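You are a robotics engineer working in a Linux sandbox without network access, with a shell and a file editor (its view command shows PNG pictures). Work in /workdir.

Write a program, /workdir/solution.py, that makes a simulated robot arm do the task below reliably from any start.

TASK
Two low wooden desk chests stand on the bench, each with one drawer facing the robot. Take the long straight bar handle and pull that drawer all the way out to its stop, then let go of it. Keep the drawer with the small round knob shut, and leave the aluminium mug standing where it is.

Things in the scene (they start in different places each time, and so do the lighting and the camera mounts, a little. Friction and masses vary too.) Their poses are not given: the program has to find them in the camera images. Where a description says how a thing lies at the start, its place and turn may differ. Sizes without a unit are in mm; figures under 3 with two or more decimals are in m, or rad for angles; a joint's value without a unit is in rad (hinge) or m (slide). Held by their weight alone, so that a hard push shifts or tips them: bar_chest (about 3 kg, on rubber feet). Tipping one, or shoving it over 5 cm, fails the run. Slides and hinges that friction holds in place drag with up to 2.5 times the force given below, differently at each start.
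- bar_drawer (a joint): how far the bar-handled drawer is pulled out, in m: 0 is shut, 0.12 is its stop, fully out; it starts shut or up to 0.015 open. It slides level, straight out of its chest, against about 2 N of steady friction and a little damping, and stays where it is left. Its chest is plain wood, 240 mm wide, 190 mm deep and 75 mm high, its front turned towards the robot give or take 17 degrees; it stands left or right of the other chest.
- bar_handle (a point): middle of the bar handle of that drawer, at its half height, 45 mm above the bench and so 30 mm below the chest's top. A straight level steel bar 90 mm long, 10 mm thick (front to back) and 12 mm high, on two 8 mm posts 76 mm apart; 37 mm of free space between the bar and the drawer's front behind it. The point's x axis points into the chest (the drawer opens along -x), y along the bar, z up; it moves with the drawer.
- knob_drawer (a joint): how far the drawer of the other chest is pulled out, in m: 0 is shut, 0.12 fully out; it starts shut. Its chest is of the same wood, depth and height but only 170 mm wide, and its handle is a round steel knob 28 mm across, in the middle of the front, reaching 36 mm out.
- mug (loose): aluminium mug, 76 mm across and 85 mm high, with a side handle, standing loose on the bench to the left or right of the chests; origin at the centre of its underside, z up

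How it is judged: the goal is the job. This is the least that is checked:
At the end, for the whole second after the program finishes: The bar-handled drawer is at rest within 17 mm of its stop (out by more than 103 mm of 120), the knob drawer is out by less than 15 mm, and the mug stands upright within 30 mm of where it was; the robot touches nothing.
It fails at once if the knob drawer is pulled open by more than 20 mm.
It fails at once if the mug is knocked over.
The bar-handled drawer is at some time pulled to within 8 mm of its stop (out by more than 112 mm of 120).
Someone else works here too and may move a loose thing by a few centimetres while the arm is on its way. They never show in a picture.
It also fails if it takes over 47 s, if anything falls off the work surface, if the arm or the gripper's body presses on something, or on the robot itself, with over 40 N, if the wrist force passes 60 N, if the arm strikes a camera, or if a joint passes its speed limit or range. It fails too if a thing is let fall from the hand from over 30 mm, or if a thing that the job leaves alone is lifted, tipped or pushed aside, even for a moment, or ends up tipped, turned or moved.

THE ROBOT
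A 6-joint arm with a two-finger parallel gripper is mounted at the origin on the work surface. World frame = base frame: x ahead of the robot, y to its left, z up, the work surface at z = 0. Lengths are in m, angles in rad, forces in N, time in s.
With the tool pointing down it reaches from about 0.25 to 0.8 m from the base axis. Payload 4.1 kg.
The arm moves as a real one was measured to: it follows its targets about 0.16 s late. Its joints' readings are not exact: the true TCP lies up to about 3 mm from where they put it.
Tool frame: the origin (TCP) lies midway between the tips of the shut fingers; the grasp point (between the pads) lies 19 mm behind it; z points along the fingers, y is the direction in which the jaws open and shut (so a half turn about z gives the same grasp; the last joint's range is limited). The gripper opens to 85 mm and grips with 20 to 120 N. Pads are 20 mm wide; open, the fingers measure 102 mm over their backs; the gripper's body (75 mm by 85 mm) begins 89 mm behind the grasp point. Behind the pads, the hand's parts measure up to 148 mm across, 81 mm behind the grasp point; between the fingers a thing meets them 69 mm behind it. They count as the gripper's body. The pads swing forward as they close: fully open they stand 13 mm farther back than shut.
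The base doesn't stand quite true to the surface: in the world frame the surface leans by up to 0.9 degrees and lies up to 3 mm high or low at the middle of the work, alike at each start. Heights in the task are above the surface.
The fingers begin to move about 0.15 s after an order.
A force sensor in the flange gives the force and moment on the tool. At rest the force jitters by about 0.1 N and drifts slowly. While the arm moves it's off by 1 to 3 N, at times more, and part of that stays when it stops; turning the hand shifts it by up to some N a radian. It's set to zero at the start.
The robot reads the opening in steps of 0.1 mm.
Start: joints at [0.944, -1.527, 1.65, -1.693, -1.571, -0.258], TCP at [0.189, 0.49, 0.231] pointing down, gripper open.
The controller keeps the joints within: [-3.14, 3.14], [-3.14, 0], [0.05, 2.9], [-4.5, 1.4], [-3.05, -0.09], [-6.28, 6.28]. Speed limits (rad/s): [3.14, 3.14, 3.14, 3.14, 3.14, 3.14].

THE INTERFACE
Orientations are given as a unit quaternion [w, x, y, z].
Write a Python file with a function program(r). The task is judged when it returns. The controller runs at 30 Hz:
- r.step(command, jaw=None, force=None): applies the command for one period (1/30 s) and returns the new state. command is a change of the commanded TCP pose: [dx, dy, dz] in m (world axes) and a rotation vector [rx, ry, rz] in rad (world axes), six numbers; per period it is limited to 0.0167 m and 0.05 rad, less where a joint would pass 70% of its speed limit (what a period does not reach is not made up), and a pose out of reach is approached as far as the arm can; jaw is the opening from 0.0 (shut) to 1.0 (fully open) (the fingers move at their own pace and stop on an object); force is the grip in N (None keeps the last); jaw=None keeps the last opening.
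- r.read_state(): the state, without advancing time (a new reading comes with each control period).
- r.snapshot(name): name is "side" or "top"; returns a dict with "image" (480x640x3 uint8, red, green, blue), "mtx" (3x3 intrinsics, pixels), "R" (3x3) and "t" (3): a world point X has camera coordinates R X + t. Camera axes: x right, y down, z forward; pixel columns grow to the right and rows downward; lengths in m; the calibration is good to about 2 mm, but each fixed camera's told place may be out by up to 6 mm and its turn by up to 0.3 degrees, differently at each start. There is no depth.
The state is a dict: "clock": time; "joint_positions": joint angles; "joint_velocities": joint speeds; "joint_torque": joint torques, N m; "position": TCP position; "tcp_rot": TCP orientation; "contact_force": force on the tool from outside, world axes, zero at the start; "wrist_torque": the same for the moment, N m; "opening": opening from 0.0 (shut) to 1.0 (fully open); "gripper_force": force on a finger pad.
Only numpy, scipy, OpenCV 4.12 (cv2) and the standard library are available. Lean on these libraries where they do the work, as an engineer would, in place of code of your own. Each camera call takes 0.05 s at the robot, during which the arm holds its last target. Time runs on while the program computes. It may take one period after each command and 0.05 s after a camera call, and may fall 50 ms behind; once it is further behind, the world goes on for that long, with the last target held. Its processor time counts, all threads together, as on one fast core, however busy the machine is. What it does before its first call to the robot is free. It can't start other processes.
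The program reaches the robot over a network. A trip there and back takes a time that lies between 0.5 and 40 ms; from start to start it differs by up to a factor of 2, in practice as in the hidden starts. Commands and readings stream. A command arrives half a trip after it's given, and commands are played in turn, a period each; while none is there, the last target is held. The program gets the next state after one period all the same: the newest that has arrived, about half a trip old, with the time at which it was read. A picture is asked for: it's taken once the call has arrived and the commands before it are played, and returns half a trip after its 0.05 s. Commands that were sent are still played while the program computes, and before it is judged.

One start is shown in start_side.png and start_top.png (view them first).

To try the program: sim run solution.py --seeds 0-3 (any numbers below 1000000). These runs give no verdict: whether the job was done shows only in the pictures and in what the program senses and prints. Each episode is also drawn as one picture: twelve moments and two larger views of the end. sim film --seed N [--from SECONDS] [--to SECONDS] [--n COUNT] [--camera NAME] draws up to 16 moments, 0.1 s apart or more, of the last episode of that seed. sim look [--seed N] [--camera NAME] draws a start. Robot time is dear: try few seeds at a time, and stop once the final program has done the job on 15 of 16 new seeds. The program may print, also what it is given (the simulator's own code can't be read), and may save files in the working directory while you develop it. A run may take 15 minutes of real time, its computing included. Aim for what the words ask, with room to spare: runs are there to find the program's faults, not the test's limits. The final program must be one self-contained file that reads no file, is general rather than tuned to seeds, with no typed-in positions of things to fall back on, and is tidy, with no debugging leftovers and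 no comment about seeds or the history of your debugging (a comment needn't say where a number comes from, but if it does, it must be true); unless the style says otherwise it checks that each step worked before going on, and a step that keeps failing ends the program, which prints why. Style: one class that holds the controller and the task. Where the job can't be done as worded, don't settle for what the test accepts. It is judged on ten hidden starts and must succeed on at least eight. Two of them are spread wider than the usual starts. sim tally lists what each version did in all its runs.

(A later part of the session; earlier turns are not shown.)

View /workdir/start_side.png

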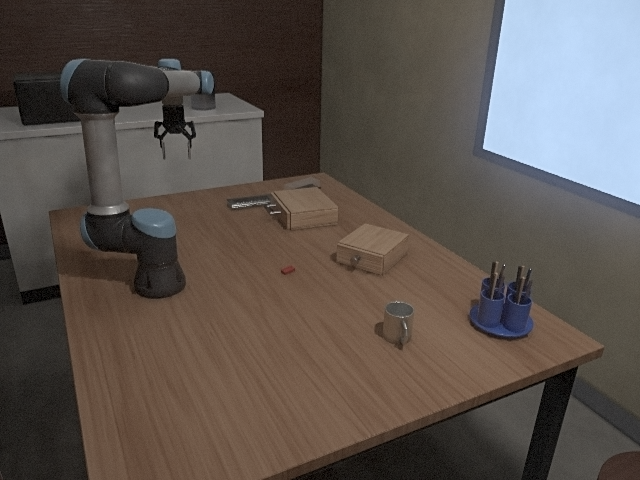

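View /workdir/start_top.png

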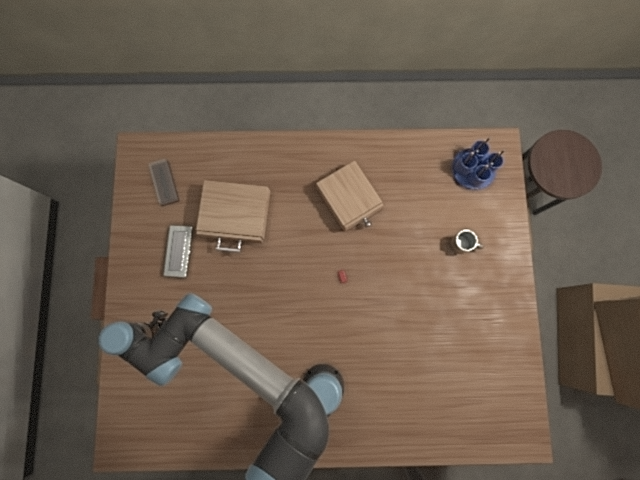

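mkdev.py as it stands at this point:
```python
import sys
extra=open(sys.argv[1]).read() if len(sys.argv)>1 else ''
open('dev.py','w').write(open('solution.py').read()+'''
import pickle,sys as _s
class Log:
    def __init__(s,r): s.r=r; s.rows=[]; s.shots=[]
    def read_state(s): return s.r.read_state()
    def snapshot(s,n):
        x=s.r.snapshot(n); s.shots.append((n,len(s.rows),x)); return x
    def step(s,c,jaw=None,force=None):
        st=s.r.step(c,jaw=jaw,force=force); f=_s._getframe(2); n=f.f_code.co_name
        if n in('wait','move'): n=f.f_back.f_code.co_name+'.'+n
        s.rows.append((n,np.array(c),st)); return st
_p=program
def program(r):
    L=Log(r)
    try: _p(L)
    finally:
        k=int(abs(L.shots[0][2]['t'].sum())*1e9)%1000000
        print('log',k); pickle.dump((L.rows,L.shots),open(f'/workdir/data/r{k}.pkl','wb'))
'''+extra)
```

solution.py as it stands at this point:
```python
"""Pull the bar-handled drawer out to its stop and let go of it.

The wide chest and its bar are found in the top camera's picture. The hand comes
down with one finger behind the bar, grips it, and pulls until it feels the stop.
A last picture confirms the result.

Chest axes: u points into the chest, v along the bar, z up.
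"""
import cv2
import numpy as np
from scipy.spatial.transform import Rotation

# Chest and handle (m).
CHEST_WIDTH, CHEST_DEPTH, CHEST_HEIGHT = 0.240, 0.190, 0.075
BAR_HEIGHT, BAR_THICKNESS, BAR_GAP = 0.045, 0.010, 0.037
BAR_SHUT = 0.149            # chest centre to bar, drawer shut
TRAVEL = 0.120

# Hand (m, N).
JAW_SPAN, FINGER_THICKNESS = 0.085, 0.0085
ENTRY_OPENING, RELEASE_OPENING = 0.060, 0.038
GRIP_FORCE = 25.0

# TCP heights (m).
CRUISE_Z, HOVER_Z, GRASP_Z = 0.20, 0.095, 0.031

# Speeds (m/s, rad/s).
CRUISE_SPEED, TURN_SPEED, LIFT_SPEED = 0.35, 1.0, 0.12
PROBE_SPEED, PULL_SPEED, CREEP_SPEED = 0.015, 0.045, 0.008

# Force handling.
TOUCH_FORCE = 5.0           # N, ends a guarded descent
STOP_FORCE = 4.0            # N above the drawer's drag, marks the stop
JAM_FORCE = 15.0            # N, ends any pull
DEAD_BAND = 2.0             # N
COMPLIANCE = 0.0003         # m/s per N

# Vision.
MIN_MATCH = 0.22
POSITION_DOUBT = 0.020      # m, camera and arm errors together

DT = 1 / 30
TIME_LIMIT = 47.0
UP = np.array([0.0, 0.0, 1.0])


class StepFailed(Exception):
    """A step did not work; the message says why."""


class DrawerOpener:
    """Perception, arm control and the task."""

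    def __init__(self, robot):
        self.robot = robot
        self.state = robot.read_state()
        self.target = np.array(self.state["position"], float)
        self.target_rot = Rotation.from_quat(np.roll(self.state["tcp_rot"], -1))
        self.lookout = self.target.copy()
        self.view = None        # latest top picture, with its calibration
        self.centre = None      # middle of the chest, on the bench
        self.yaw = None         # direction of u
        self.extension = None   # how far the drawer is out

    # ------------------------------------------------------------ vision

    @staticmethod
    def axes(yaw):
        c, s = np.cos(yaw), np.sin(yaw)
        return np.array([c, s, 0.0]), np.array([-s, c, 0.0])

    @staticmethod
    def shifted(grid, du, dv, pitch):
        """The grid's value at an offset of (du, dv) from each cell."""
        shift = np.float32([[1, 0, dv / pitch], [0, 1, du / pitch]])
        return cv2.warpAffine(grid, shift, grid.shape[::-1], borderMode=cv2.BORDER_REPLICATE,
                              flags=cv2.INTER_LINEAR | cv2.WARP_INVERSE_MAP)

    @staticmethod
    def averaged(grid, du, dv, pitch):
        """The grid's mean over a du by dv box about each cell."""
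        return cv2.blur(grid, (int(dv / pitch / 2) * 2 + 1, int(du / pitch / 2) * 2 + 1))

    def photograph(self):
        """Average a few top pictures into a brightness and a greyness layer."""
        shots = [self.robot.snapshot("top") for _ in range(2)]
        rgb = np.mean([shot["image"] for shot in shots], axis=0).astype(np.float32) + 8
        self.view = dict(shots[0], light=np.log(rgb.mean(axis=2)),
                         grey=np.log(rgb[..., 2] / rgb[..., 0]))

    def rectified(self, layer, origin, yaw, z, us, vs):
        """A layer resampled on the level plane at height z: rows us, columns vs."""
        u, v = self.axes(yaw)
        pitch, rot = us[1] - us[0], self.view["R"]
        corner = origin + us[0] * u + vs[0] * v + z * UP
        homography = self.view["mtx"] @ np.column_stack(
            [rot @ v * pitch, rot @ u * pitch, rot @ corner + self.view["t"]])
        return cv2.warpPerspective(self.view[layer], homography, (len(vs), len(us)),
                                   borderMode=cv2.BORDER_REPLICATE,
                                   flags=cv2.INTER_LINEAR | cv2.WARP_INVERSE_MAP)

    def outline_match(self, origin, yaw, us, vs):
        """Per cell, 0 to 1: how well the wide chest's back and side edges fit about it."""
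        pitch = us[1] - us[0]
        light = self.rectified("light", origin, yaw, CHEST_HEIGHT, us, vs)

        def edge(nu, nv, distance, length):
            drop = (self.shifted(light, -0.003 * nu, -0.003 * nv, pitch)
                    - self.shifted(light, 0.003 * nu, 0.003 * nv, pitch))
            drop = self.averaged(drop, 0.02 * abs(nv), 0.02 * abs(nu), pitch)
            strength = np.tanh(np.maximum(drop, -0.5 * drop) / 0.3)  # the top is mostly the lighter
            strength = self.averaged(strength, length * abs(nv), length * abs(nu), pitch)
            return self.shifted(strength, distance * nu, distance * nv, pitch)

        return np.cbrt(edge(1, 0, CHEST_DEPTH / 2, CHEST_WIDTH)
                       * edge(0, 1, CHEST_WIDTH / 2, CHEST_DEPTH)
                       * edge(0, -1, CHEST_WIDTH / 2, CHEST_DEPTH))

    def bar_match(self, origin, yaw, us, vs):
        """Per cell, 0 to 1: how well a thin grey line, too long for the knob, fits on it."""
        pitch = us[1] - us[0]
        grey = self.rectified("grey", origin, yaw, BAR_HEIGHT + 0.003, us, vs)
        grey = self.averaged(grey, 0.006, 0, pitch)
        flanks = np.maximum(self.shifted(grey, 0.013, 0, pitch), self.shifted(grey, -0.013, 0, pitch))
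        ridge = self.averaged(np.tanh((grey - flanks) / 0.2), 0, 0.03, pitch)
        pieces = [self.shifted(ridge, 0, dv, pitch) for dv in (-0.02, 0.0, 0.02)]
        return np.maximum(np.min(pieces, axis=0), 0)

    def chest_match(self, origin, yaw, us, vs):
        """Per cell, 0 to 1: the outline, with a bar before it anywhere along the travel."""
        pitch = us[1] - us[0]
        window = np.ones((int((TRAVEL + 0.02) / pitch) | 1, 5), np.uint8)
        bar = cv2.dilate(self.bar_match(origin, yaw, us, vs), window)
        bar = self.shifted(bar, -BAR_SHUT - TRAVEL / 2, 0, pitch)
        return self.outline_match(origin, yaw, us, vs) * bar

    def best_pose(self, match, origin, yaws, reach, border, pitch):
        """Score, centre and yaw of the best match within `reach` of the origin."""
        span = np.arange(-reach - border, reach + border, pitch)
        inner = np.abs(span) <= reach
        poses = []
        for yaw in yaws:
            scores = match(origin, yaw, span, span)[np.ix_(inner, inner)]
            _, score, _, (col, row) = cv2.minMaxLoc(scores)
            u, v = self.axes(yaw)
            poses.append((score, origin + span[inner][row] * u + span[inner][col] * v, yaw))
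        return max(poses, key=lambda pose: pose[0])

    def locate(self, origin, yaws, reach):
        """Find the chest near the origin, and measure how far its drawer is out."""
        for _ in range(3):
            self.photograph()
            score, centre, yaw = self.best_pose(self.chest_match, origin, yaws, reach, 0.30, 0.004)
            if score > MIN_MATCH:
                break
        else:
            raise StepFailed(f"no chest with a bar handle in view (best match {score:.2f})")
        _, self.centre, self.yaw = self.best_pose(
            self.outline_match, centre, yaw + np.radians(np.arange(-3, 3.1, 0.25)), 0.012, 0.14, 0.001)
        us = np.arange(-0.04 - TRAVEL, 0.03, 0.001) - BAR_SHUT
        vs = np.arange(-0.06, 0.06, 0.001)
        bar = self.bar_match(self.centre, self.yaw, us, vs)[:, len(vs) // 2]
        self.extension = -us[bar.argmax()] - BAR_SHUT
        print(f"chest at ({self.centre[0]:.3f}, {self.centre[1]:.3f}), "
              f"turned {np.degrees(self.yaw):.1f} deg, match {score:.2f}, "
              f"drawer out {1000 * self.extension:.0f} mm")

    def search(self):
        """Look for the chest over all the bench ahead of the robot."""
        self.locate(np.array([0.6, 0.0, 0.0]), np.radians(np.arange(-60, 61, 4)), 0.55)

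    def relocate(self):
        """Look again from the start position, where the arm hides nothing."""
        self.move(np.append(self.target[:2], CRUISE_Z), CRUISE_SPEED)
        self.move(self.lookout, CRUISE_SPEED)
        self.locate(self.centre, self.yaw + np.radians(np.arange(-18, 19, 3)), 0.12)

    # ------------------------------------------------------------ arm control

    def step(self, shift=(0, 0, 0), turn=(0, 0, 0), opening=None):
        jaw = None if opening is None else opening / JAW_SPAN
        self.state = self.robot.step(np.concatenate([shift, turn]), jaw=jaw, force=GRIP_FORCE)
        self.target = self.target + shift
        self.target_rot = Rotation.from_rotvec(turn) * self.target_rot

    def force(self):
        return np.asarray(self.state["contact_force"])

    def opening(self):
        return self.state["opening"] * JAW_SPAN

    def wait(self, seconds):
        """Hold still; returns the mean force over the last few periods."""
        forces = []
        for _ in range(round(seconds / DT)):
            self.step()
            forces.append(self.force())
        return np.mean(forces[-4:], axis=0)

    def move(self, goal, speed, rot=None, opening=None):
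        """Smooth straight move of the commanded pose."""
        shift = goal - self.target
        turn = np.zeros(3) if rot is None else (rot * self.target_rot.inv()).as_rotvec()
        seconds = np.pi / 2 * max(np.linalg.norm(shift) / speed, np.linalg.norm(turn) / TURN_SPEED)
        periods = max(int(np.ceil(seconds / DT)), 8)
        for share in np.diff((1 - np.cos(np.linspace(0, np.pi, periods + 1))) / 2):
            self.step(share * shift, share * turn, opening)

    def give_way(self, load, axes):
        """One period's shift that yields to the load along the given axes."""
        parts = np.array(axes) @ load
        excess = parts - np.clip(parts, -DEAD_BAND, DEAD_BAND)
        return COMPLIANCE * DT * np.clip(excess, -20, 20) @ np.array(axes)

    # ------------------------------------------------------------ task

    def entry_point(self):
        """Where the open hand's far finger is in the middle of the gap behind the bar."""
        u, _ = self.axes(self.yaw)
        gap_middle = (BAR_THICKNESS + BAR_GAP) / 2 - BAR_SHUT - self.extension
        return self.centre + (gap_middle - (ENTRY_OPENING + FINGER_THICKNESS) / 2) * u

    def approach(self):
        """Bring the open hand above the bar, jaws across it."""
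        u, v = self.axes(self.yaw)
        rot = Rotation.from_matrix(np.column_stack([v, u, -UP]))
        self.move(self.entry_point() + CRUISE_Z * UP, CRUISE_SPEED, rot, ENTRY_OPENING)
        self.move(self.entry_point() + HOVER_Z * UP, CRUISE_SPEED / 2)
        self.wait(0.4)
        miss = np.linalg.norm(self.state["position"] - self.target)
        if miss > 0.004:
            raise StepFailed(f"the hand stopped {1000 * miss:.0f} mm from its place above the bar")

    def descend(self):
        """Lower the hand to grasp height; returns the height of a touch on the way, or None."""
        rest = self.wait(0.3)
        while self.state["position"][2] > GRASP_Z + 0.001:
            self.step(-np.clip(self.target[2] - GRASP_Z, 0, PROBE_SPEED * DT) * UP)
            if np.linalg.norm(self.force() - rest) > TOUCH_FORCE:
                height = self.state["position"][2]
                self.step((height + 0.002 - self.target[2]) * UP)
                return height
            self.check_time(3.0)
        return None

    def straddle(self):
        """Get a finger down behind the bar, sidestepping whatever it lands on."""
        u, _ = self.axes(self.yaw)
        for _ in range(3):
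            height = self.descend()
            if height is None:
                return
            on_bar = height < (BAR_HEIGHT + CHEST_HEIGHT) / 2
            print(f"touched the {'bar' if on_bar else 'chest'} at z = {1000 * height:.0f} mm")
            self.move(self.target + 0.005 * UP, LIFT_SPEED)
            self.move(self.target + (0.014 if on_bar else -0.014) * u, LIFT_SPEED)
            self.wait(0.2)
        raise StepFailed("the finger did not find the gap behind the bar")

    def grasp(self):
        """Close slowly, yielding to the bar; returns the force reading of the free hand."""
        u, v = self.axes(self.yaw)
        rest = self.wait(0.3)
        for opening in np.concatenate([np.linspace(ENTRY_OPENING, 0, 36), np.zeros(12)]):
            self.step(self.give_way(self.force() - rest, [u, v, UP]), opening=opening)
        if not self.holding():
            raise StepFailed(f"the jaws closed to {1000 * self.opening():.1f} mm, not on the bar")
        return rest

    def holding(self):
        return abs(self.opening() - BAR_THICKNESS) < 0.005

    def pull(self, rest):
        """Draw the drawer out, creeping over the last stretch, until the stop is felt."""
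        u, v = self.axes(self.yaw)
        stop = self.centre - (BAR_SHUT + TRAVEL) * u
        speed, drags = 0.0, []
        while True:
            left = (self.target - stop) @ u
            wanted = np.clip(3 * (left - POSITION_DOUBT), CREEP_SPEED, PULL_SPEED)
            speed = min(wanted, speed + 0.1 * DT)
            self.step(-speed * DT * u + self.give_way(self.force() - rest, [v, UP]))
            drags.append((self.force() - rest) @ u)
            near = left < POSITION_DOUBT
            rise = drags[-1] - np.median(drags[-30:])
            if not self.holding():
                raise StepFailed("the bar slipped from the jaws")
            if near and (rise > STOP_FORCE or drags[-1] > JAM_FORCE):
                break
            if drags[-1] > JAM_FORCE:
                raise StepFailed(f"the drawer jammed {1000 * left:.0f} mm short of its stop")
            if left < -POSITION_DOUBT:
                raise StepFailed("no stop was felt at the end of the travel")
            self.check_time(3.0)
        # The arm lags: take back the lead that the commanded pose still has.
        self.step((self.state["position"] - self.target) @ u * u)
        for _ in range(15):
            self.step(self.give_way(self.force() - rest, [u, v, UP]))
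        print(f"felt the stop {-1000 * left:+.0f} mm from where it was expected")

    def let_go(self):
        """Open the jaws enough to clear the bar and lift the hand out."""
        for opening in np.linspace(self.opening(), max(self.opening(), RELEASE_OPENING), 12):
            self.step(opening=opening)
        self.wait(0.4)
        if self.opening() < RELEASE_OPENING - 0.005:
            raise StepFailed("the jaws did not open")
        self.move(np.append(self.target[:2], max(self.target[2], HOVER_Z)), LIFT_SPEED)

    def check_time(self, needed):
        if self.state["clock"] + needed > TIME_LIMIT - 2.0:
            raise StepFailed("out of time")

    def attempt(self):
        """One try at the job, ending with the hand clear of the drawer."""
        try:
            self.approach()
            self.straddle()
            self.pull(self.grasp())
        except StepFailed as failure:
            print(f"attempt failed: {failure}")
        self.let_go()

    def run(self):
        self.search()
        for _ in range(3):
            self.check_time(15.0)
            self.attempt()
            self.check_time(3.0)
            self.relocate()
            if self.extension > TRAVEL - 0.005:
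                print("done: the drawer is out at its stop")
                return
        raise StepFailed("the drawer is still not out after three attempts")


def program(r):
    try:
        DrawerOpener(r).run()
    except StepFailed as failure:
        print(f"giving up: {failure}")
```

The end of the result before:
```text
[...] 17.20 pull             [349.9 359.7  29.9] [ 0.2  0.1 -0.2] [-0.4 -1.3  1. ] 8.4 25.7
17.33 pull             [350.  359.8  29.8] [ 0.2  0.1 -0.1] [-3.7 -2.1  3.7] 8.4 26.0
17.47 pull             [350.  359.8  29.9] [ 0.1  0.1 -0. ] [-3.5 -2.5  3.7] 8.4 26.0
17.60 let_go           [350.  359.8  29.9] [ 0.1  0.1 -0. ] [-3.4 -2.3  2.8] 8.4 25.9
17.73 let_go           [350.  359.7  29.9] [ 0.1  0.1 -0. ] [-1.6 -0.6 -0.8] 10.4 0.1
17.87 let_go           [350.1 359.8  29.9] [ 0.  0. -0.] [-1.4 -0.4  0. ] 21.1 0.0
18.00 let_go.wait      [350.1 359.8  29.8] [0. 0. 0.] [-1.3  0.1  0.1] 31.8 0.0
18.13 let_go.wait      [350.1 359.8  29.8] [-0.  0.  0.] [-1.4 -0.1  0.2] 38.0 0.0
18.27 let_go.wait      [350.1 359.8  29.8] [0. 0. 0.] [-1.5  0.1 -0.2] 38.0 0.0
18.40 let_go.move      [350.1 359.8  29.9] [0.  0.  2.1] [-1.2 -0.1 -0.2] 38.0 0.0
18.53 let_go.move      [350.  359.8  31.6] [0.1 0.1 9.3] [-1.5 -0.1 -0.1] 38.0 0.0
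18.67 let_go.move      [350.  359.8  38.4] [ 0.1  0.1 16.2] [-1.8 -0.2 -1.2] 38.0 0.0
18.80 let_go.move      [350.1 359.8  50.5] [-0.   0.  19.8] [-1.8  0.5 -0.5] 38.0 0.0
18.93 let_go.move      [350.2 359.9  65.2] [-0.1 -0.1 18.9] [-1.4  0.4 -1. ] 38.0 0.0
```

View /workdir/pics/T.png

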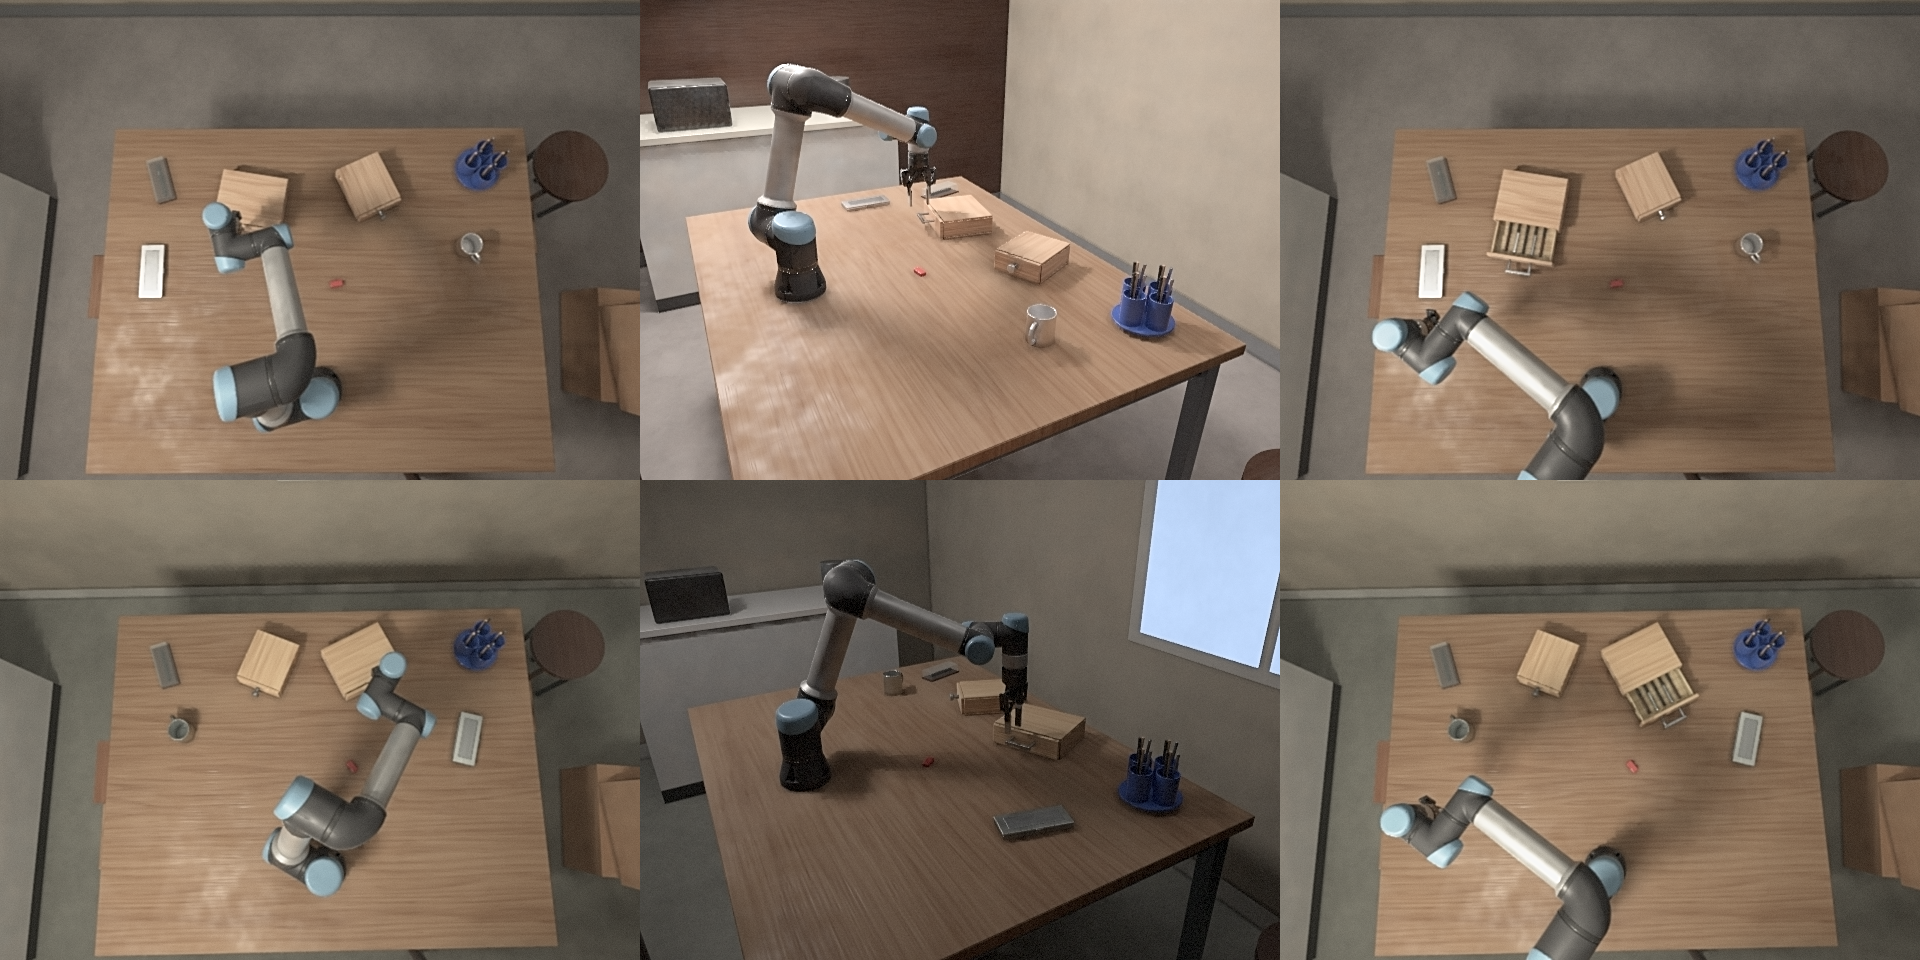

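```bash
cd /workdir; python3 - <<'E'
s=open('solution.py').read()
def rep(a,b):
    global s
    assert s.count(a)==1,a
    s=s.replace(a,b)
rep("BAR_SHUT = 0.149 ","BAR_SHUT = 0.150 ")
rep("0.060, 0.038\n","0.066, 0.038\nTIP_SETBACK = 0.007         # fingertips behind the TCP at the entry opening\n")
rep("0.20, 0.095, 0.031","0.20, 0.088, 0.030")
rep("= 0.015, 0.045, 0.008","= 0.011, 0.045, 0.008\nCLOSE_SPEED = 0.04")
rep("JAM_FORCE = 15.0 ","YIELD_FORCE = 8.0           # N, more than the drawer's drag: the closing hand gives way\nJAM_FORCE = 15.0 ")
rep('''    def relocate(self):''','''    def chest_moved(self):
        """Whether the outline, partly hidden by the arm, now fits much better elsewhere."""
        self.photograph()
        here, _, _ = self.best_pose(self.outline_match, self.centre, [self.yaw], 0.005, 0.14, 0.002)
        yaws = self.yaw + np.radians(np.arange(-12, 13, 2))
        best, _, _ = self.best_pose(self.outline_match, self.centre, yaws, 0.07, 0.14, 0.002)
        return best > max(MIN_MATCH, 1.3 * here)

    def relocate(self):''')
rep("on_bar = height < (BAR_HEIGHT + CHEST_HEIGHT) / 2","on_bar = height + TIP_SETBACK < (BAR_TOP + CHEST_HEIGHT) / 2")
rep("BAR_HEIGHT, BAR_THICKNESS, BAR_GAP = 0.045, 0.010, 0.037","BAR_TOP, BAR_THICKNESS, BAR_GAP = 0.051, 0.010, 0.037")
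rep("BAR_HEIGHT + 0.003","BAR_TOP - 0.003")
rep('''        for opening in np.concatenate([np.linspace(ENTRY_OPENING, 0, 36), np.zeros(12)]):
            self.step(self.give_way(self.force() - rest, [u, v, UP]), opening=opening)
''','''        opening = ENTRY_OPENING
        while opening > 0:
            push = (self.force() - rest) @ u
            if abs(push) > YIELD_FORCE and not self.holding():
                self.step(np.sign(push) * PROBE_SPEED * DT * u)
            else:
                opening = max(opening - CLOSE_SPEED * DT, 0.0)
                self.step(opening=opening)
            self.check_time(3.0)
        self.relax(rest, [u, v, UP])
''')
rep('''        for _ in range(15):
            self.step(self.give_way(self.force() - rest, [u, v, UP]))
''','''        self.relax(rest, [u, v, UP])
''')
rep('''    # ------------------------------------------------------------ task
''','''    def relax(self, rest, axes):
        """Let the load on the hand die away for a moment."""
        for _ in range(12):
            self.step(self.give_way(self.force() - rest, axes))

    # ------------------------------------------------------------ task
''')
rep("def attempt(self):","def attempt(self, first):")
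rep('''            self.approach()
''','''            self.approach()
            if first and self.chest_moved():
                raise StepFailed("the chest has been moved")
''')
rep('''        for _ in range(3):
            self.check_time(15.0)
            self.attempt()''','''        for number in range(3):
            self.check_time(15.0)
            self.attempt(first=number == 0)''')
rep("TRAVEL - 0.005:","TRAVEL - 0.006:")
open('solution.py','w').write(s)
E
cat > inj.py <<'E'
_e=DrawerOpener.entry_point
def _ep(s):
    off=OFF0 if s.centre[1]>0 else OFF1
    return _e(s)+off*s.axes(s.yaw)[0]
DrawerOpener.entry_point=_ep
E
(echo "OFF0,OFF1=.012,-.022"; cat inj.py) > i1.py; python3 mkdev.py i1.py; sim run dev.py --seeds 0-1; cp data/r613908.pkl data/rA0.pkl; cp data/r854462.pkl data/rA1.pkl
(echo "OFF0,OFF1=.005,.018"; cat inj.py) > i1.py; python3 mkdev.py i1.py; sim run dev.py --seeds 0-1
```

```text
seed 0: ran (25.63 s, 0.69 s of it while the program computed)
  peaks (forces smoothed over 0.04 s; joint_speed as a share of its limit): {'wrist_N': 12.12, 'joint_speed': 0.25}
  printed:
    chest at (0.677, 0.252), turned -9.5 deg, match 0.62, drawer out 2 mm
    touched the chest at z = 68 mm
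    felt the stop +8 mm from where it was expected
    chest at (0.677, 0.252), turned -9.2 deg, match 0.67, drawer out 121 mm
    done: the drawer is out at its stop
    log 613908
seed 1: ran (29.06 s, 0.74 s of it while the program computed)
  peaks (forces smoothed over 0.04 s; joint_speed as a share of its limit): {'wrist_N': 13.46, 'joint_speed': 0.38}
  printed:
    chest at (0.751, -0.139), turned 26.3 deg, match 0.46, drawer out 3 mm
    touched the bar at z = 45 mm
    felt the stop +3 mm from where it was expected
    chest at (0.751, -0.139), turned 26.3 deg, match 0.55, drawer out 119 mm
    done: the drawer is out at its stop
    log 854462
seed 0 drawn, picture: /workdir/pics/film_16_0.png
seed 1 drawn, picture: /workdir/pics/film_16_1.png
2 run
seed 0: ran (23.86 s, 0.72 s of it while the program computed)
  peaks (forces smoothed over 0.04 s; joint_speed as a share of its limit): {'wrist_N': 11.33, 'joint_speed': 0.25}
  printed:
    chest at (0.677, 0.252), turned -9.5 deg, match 0.62, drawer out 2 mm
    felt the stop +8 mm from where it was expected
    chest at (0.677, 0.252), turned -9.5 deg, match 0.68, drawer out 121 mm
    done: the drawer is out at its stop
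    log 613908
seed 1: ran (29.3 s, 0.72 s of it while the program computed)
  peaks (forces smoothed over 0.04 s; joint_speed as a share of its limit): {'wrist_N': 12.14, 'joint_speed': 0.36}
  printed:
    chest at (0.751, -0.139), turned 26.3 deg, match 0.46, drawer out 3 mm
    touched the chest at z = 66 mm
    felt the stop +3 mm from where it was expected
    chest at (0.751, -0.139), turned 26.3 deg, match 0.54, drawer out 119 mm
    done: the drawer is out at its stop
    log 854462
seed 0 drawn, picture: /workdir/pics/film_18_0.png
seed 1 drawn, picture: /workdir/pics/film_18_1.png
2 run
```

```bash
cd /workdir; python3 - <<'E'
s=open('solution.py').read()
def rep(a,b):
    global s
    assert s.count(a)==1,a
    s=s.replace(a,b)
rep("        self.lookout = self.target.copy()\n","")
rep('''        for _ in range(3):
            self.photograph()
''','''        for retry in (False, True):
            if retry:
                self.swing_aside(self.target, 0.5)
            self.photograph()
''')
rep('''        """Look again from the start position, where the arm hides nothing."""
        self.move(np.append(self.target[:2], CRUISE_Z), CRUISE_SPEED)
        self.move(self.lookout, CRUISE_SPEED)
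''','''        """Take the arm out of the camera's way and look at the chest again."""
        self.swing_aside(self.target, 1.1)
''')
rep("self.swing_aside(self.target, 0.5)","self.swing_aside(0.5)")
rep("self.swing_aside(self.target, 1.1)","self.swing_aside(1.1)")
a=s.index("    def move("); b=s.index("    def give_way")
s=s[:a]+'''    def move(self, goal, speed, rot=None, opening=None):
        """Smooth move of the commanded pose, in an arc that keeps clear of the base."""
        start, end = (np.array([np.hypot(x, y), np.arctan2(y, x), z])
                      for x, y, z in (self.target, goal))
        length = np.linalg.norm((end - start) * [1, max(start[0], end[0]), 1])
        turn = np.zeros(3) if rot is None else (rot * self.target_rot.inv()).as_rotvec()
        seconds = np.pi / 2 * max(length / speed, np.linalg.norm(turn) / TURN_SPEED)
        shares = (1 - np.cos(np.linspace(0, np.pi, max(int(seconds / DT), 8) + 2))) / 2
        for before, share in zip(shares, shares[1:]):
            radius, bearing, z = start + share * (end - start)
            point = radius * self.axes(bearing)[0] + z * UP
            self.step(point - self.target, (share - before) * turn, opening)

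    def swing_aside(self, angle):
        """Rise to cruise height and swing to the left about the base."""
        self.move(np.append(self.target[:2], CRUISE_Z), CRUISE_SPEED)
        bearing = np.arctan2(self.target[1], self.target[0]) + angle
        self.move(PARK_RADIUS * self.axes(bearing)[0] + CRUISE_Z * UP, CRUISE_SPEED)
        self.wait(0.2)

    def halt(self):
        """Take back the lead that the commanded pose has over the lagging arm."""
        self.step(np.clip(self.state["position"] - self.target, -0.009, 0.009))

'''+s[b:]
rep('''        # The arm lags: take back the lead that the commanded pose still has.
        self.step((self.state["position"] - self.target) @ u * u)
''','''        self.halt()
''')
rep('''            print(f"attempt failed: {failure}")
''','''            self.halt()
            print(f"attempt failed: {failure}")
''')
rep('''# TCP heights (m).
''','''# TCP heights, and its distance from the base axis when out of the camera's way (m).
''')
rep("0.20, 0.088, 0.030\n","0.20, 0.088, 0.030\nPARK_RADIUS = 0.45\n")
rep('''            self.check_time(3.0)
            self.relocate()''','''            self.check_time(5.0)
            self.relocate()''')
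open('solution.py','w').write(s)
E
cat > i2.py <<'E'
_s0=DrawerOpener.search; _pl=DrawerOpener.pull
def _se(s):
    _s0(s); s.n=0
    if s.centre[1]>0: s.centre=s.centre+[.02,.015,0]; s.n=1
def _pu(s,rest):
    s.n+=1
    if s.n==1:
        s.move(s.centre-(BAR_SHUT+.106)*s.axes(s.yaw)[0]+GRASP_Z*UP,.05); s.wait(.3); raise StepFailed('injected')
    _pl(s,rest)
DrawerOpener.search=_se; DrawerOpener.pull=_pu
E
python3 mkdev.py i2.py; sim run dev.py --seeds 2-3
```

```text
seed 2: ran (35.77 s, 0.98 s of it while the program computed)
  peaks (forces smoothed over 0.04 s; joint_speed as a share of its limit): {'wrist_N': 12.54, 'joint_speed': 0.25}
  printed:
    chest at (0.712, 0.205), turned -9.0 deg, match 0.48, drawer out 8 mm
    attempt failed: the chest has been moved
    chest at (0.712, 0.205), turned -9.0 deg, match 0.44, drawer out 8 mm
    felt the stop +12 mm from where it was expected
    chest at (0.712, 0.205), turned -9.0 deg, match 0.53, drawer out 121 mm
    done: the drawer is out at its stop
    log 581012
seed 3: ran (41.18 s, 0.92 s of it while the program computed)
  peaks (forces smoothed over 0.04 s; joint_speed as a share of its limit): {'wrist_N': 10.76, 'joint_speed': 0.27}
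  printed:
    chest at (0.598, -0.179), turned -1.8 deg, match 0.55, drawer out 15 mm
    attempt failed: injected
    chest at (0.597, -0.179), turned -1.8 deg, match 0.58, drawer out 103 mm
    felt the stop +4 mm from where it was expected
    chest at (0.597, -0.179), turned -1.8 deg, match 0.58, drawer out 120 mm
    done: the drawer is out at its stop
    log 351499
seed 2 drawn, picture: /workdir/pics/film_20_2.png
seed 3 drawn, picture: /workdir/pics/film_20_3.png
2 run
```

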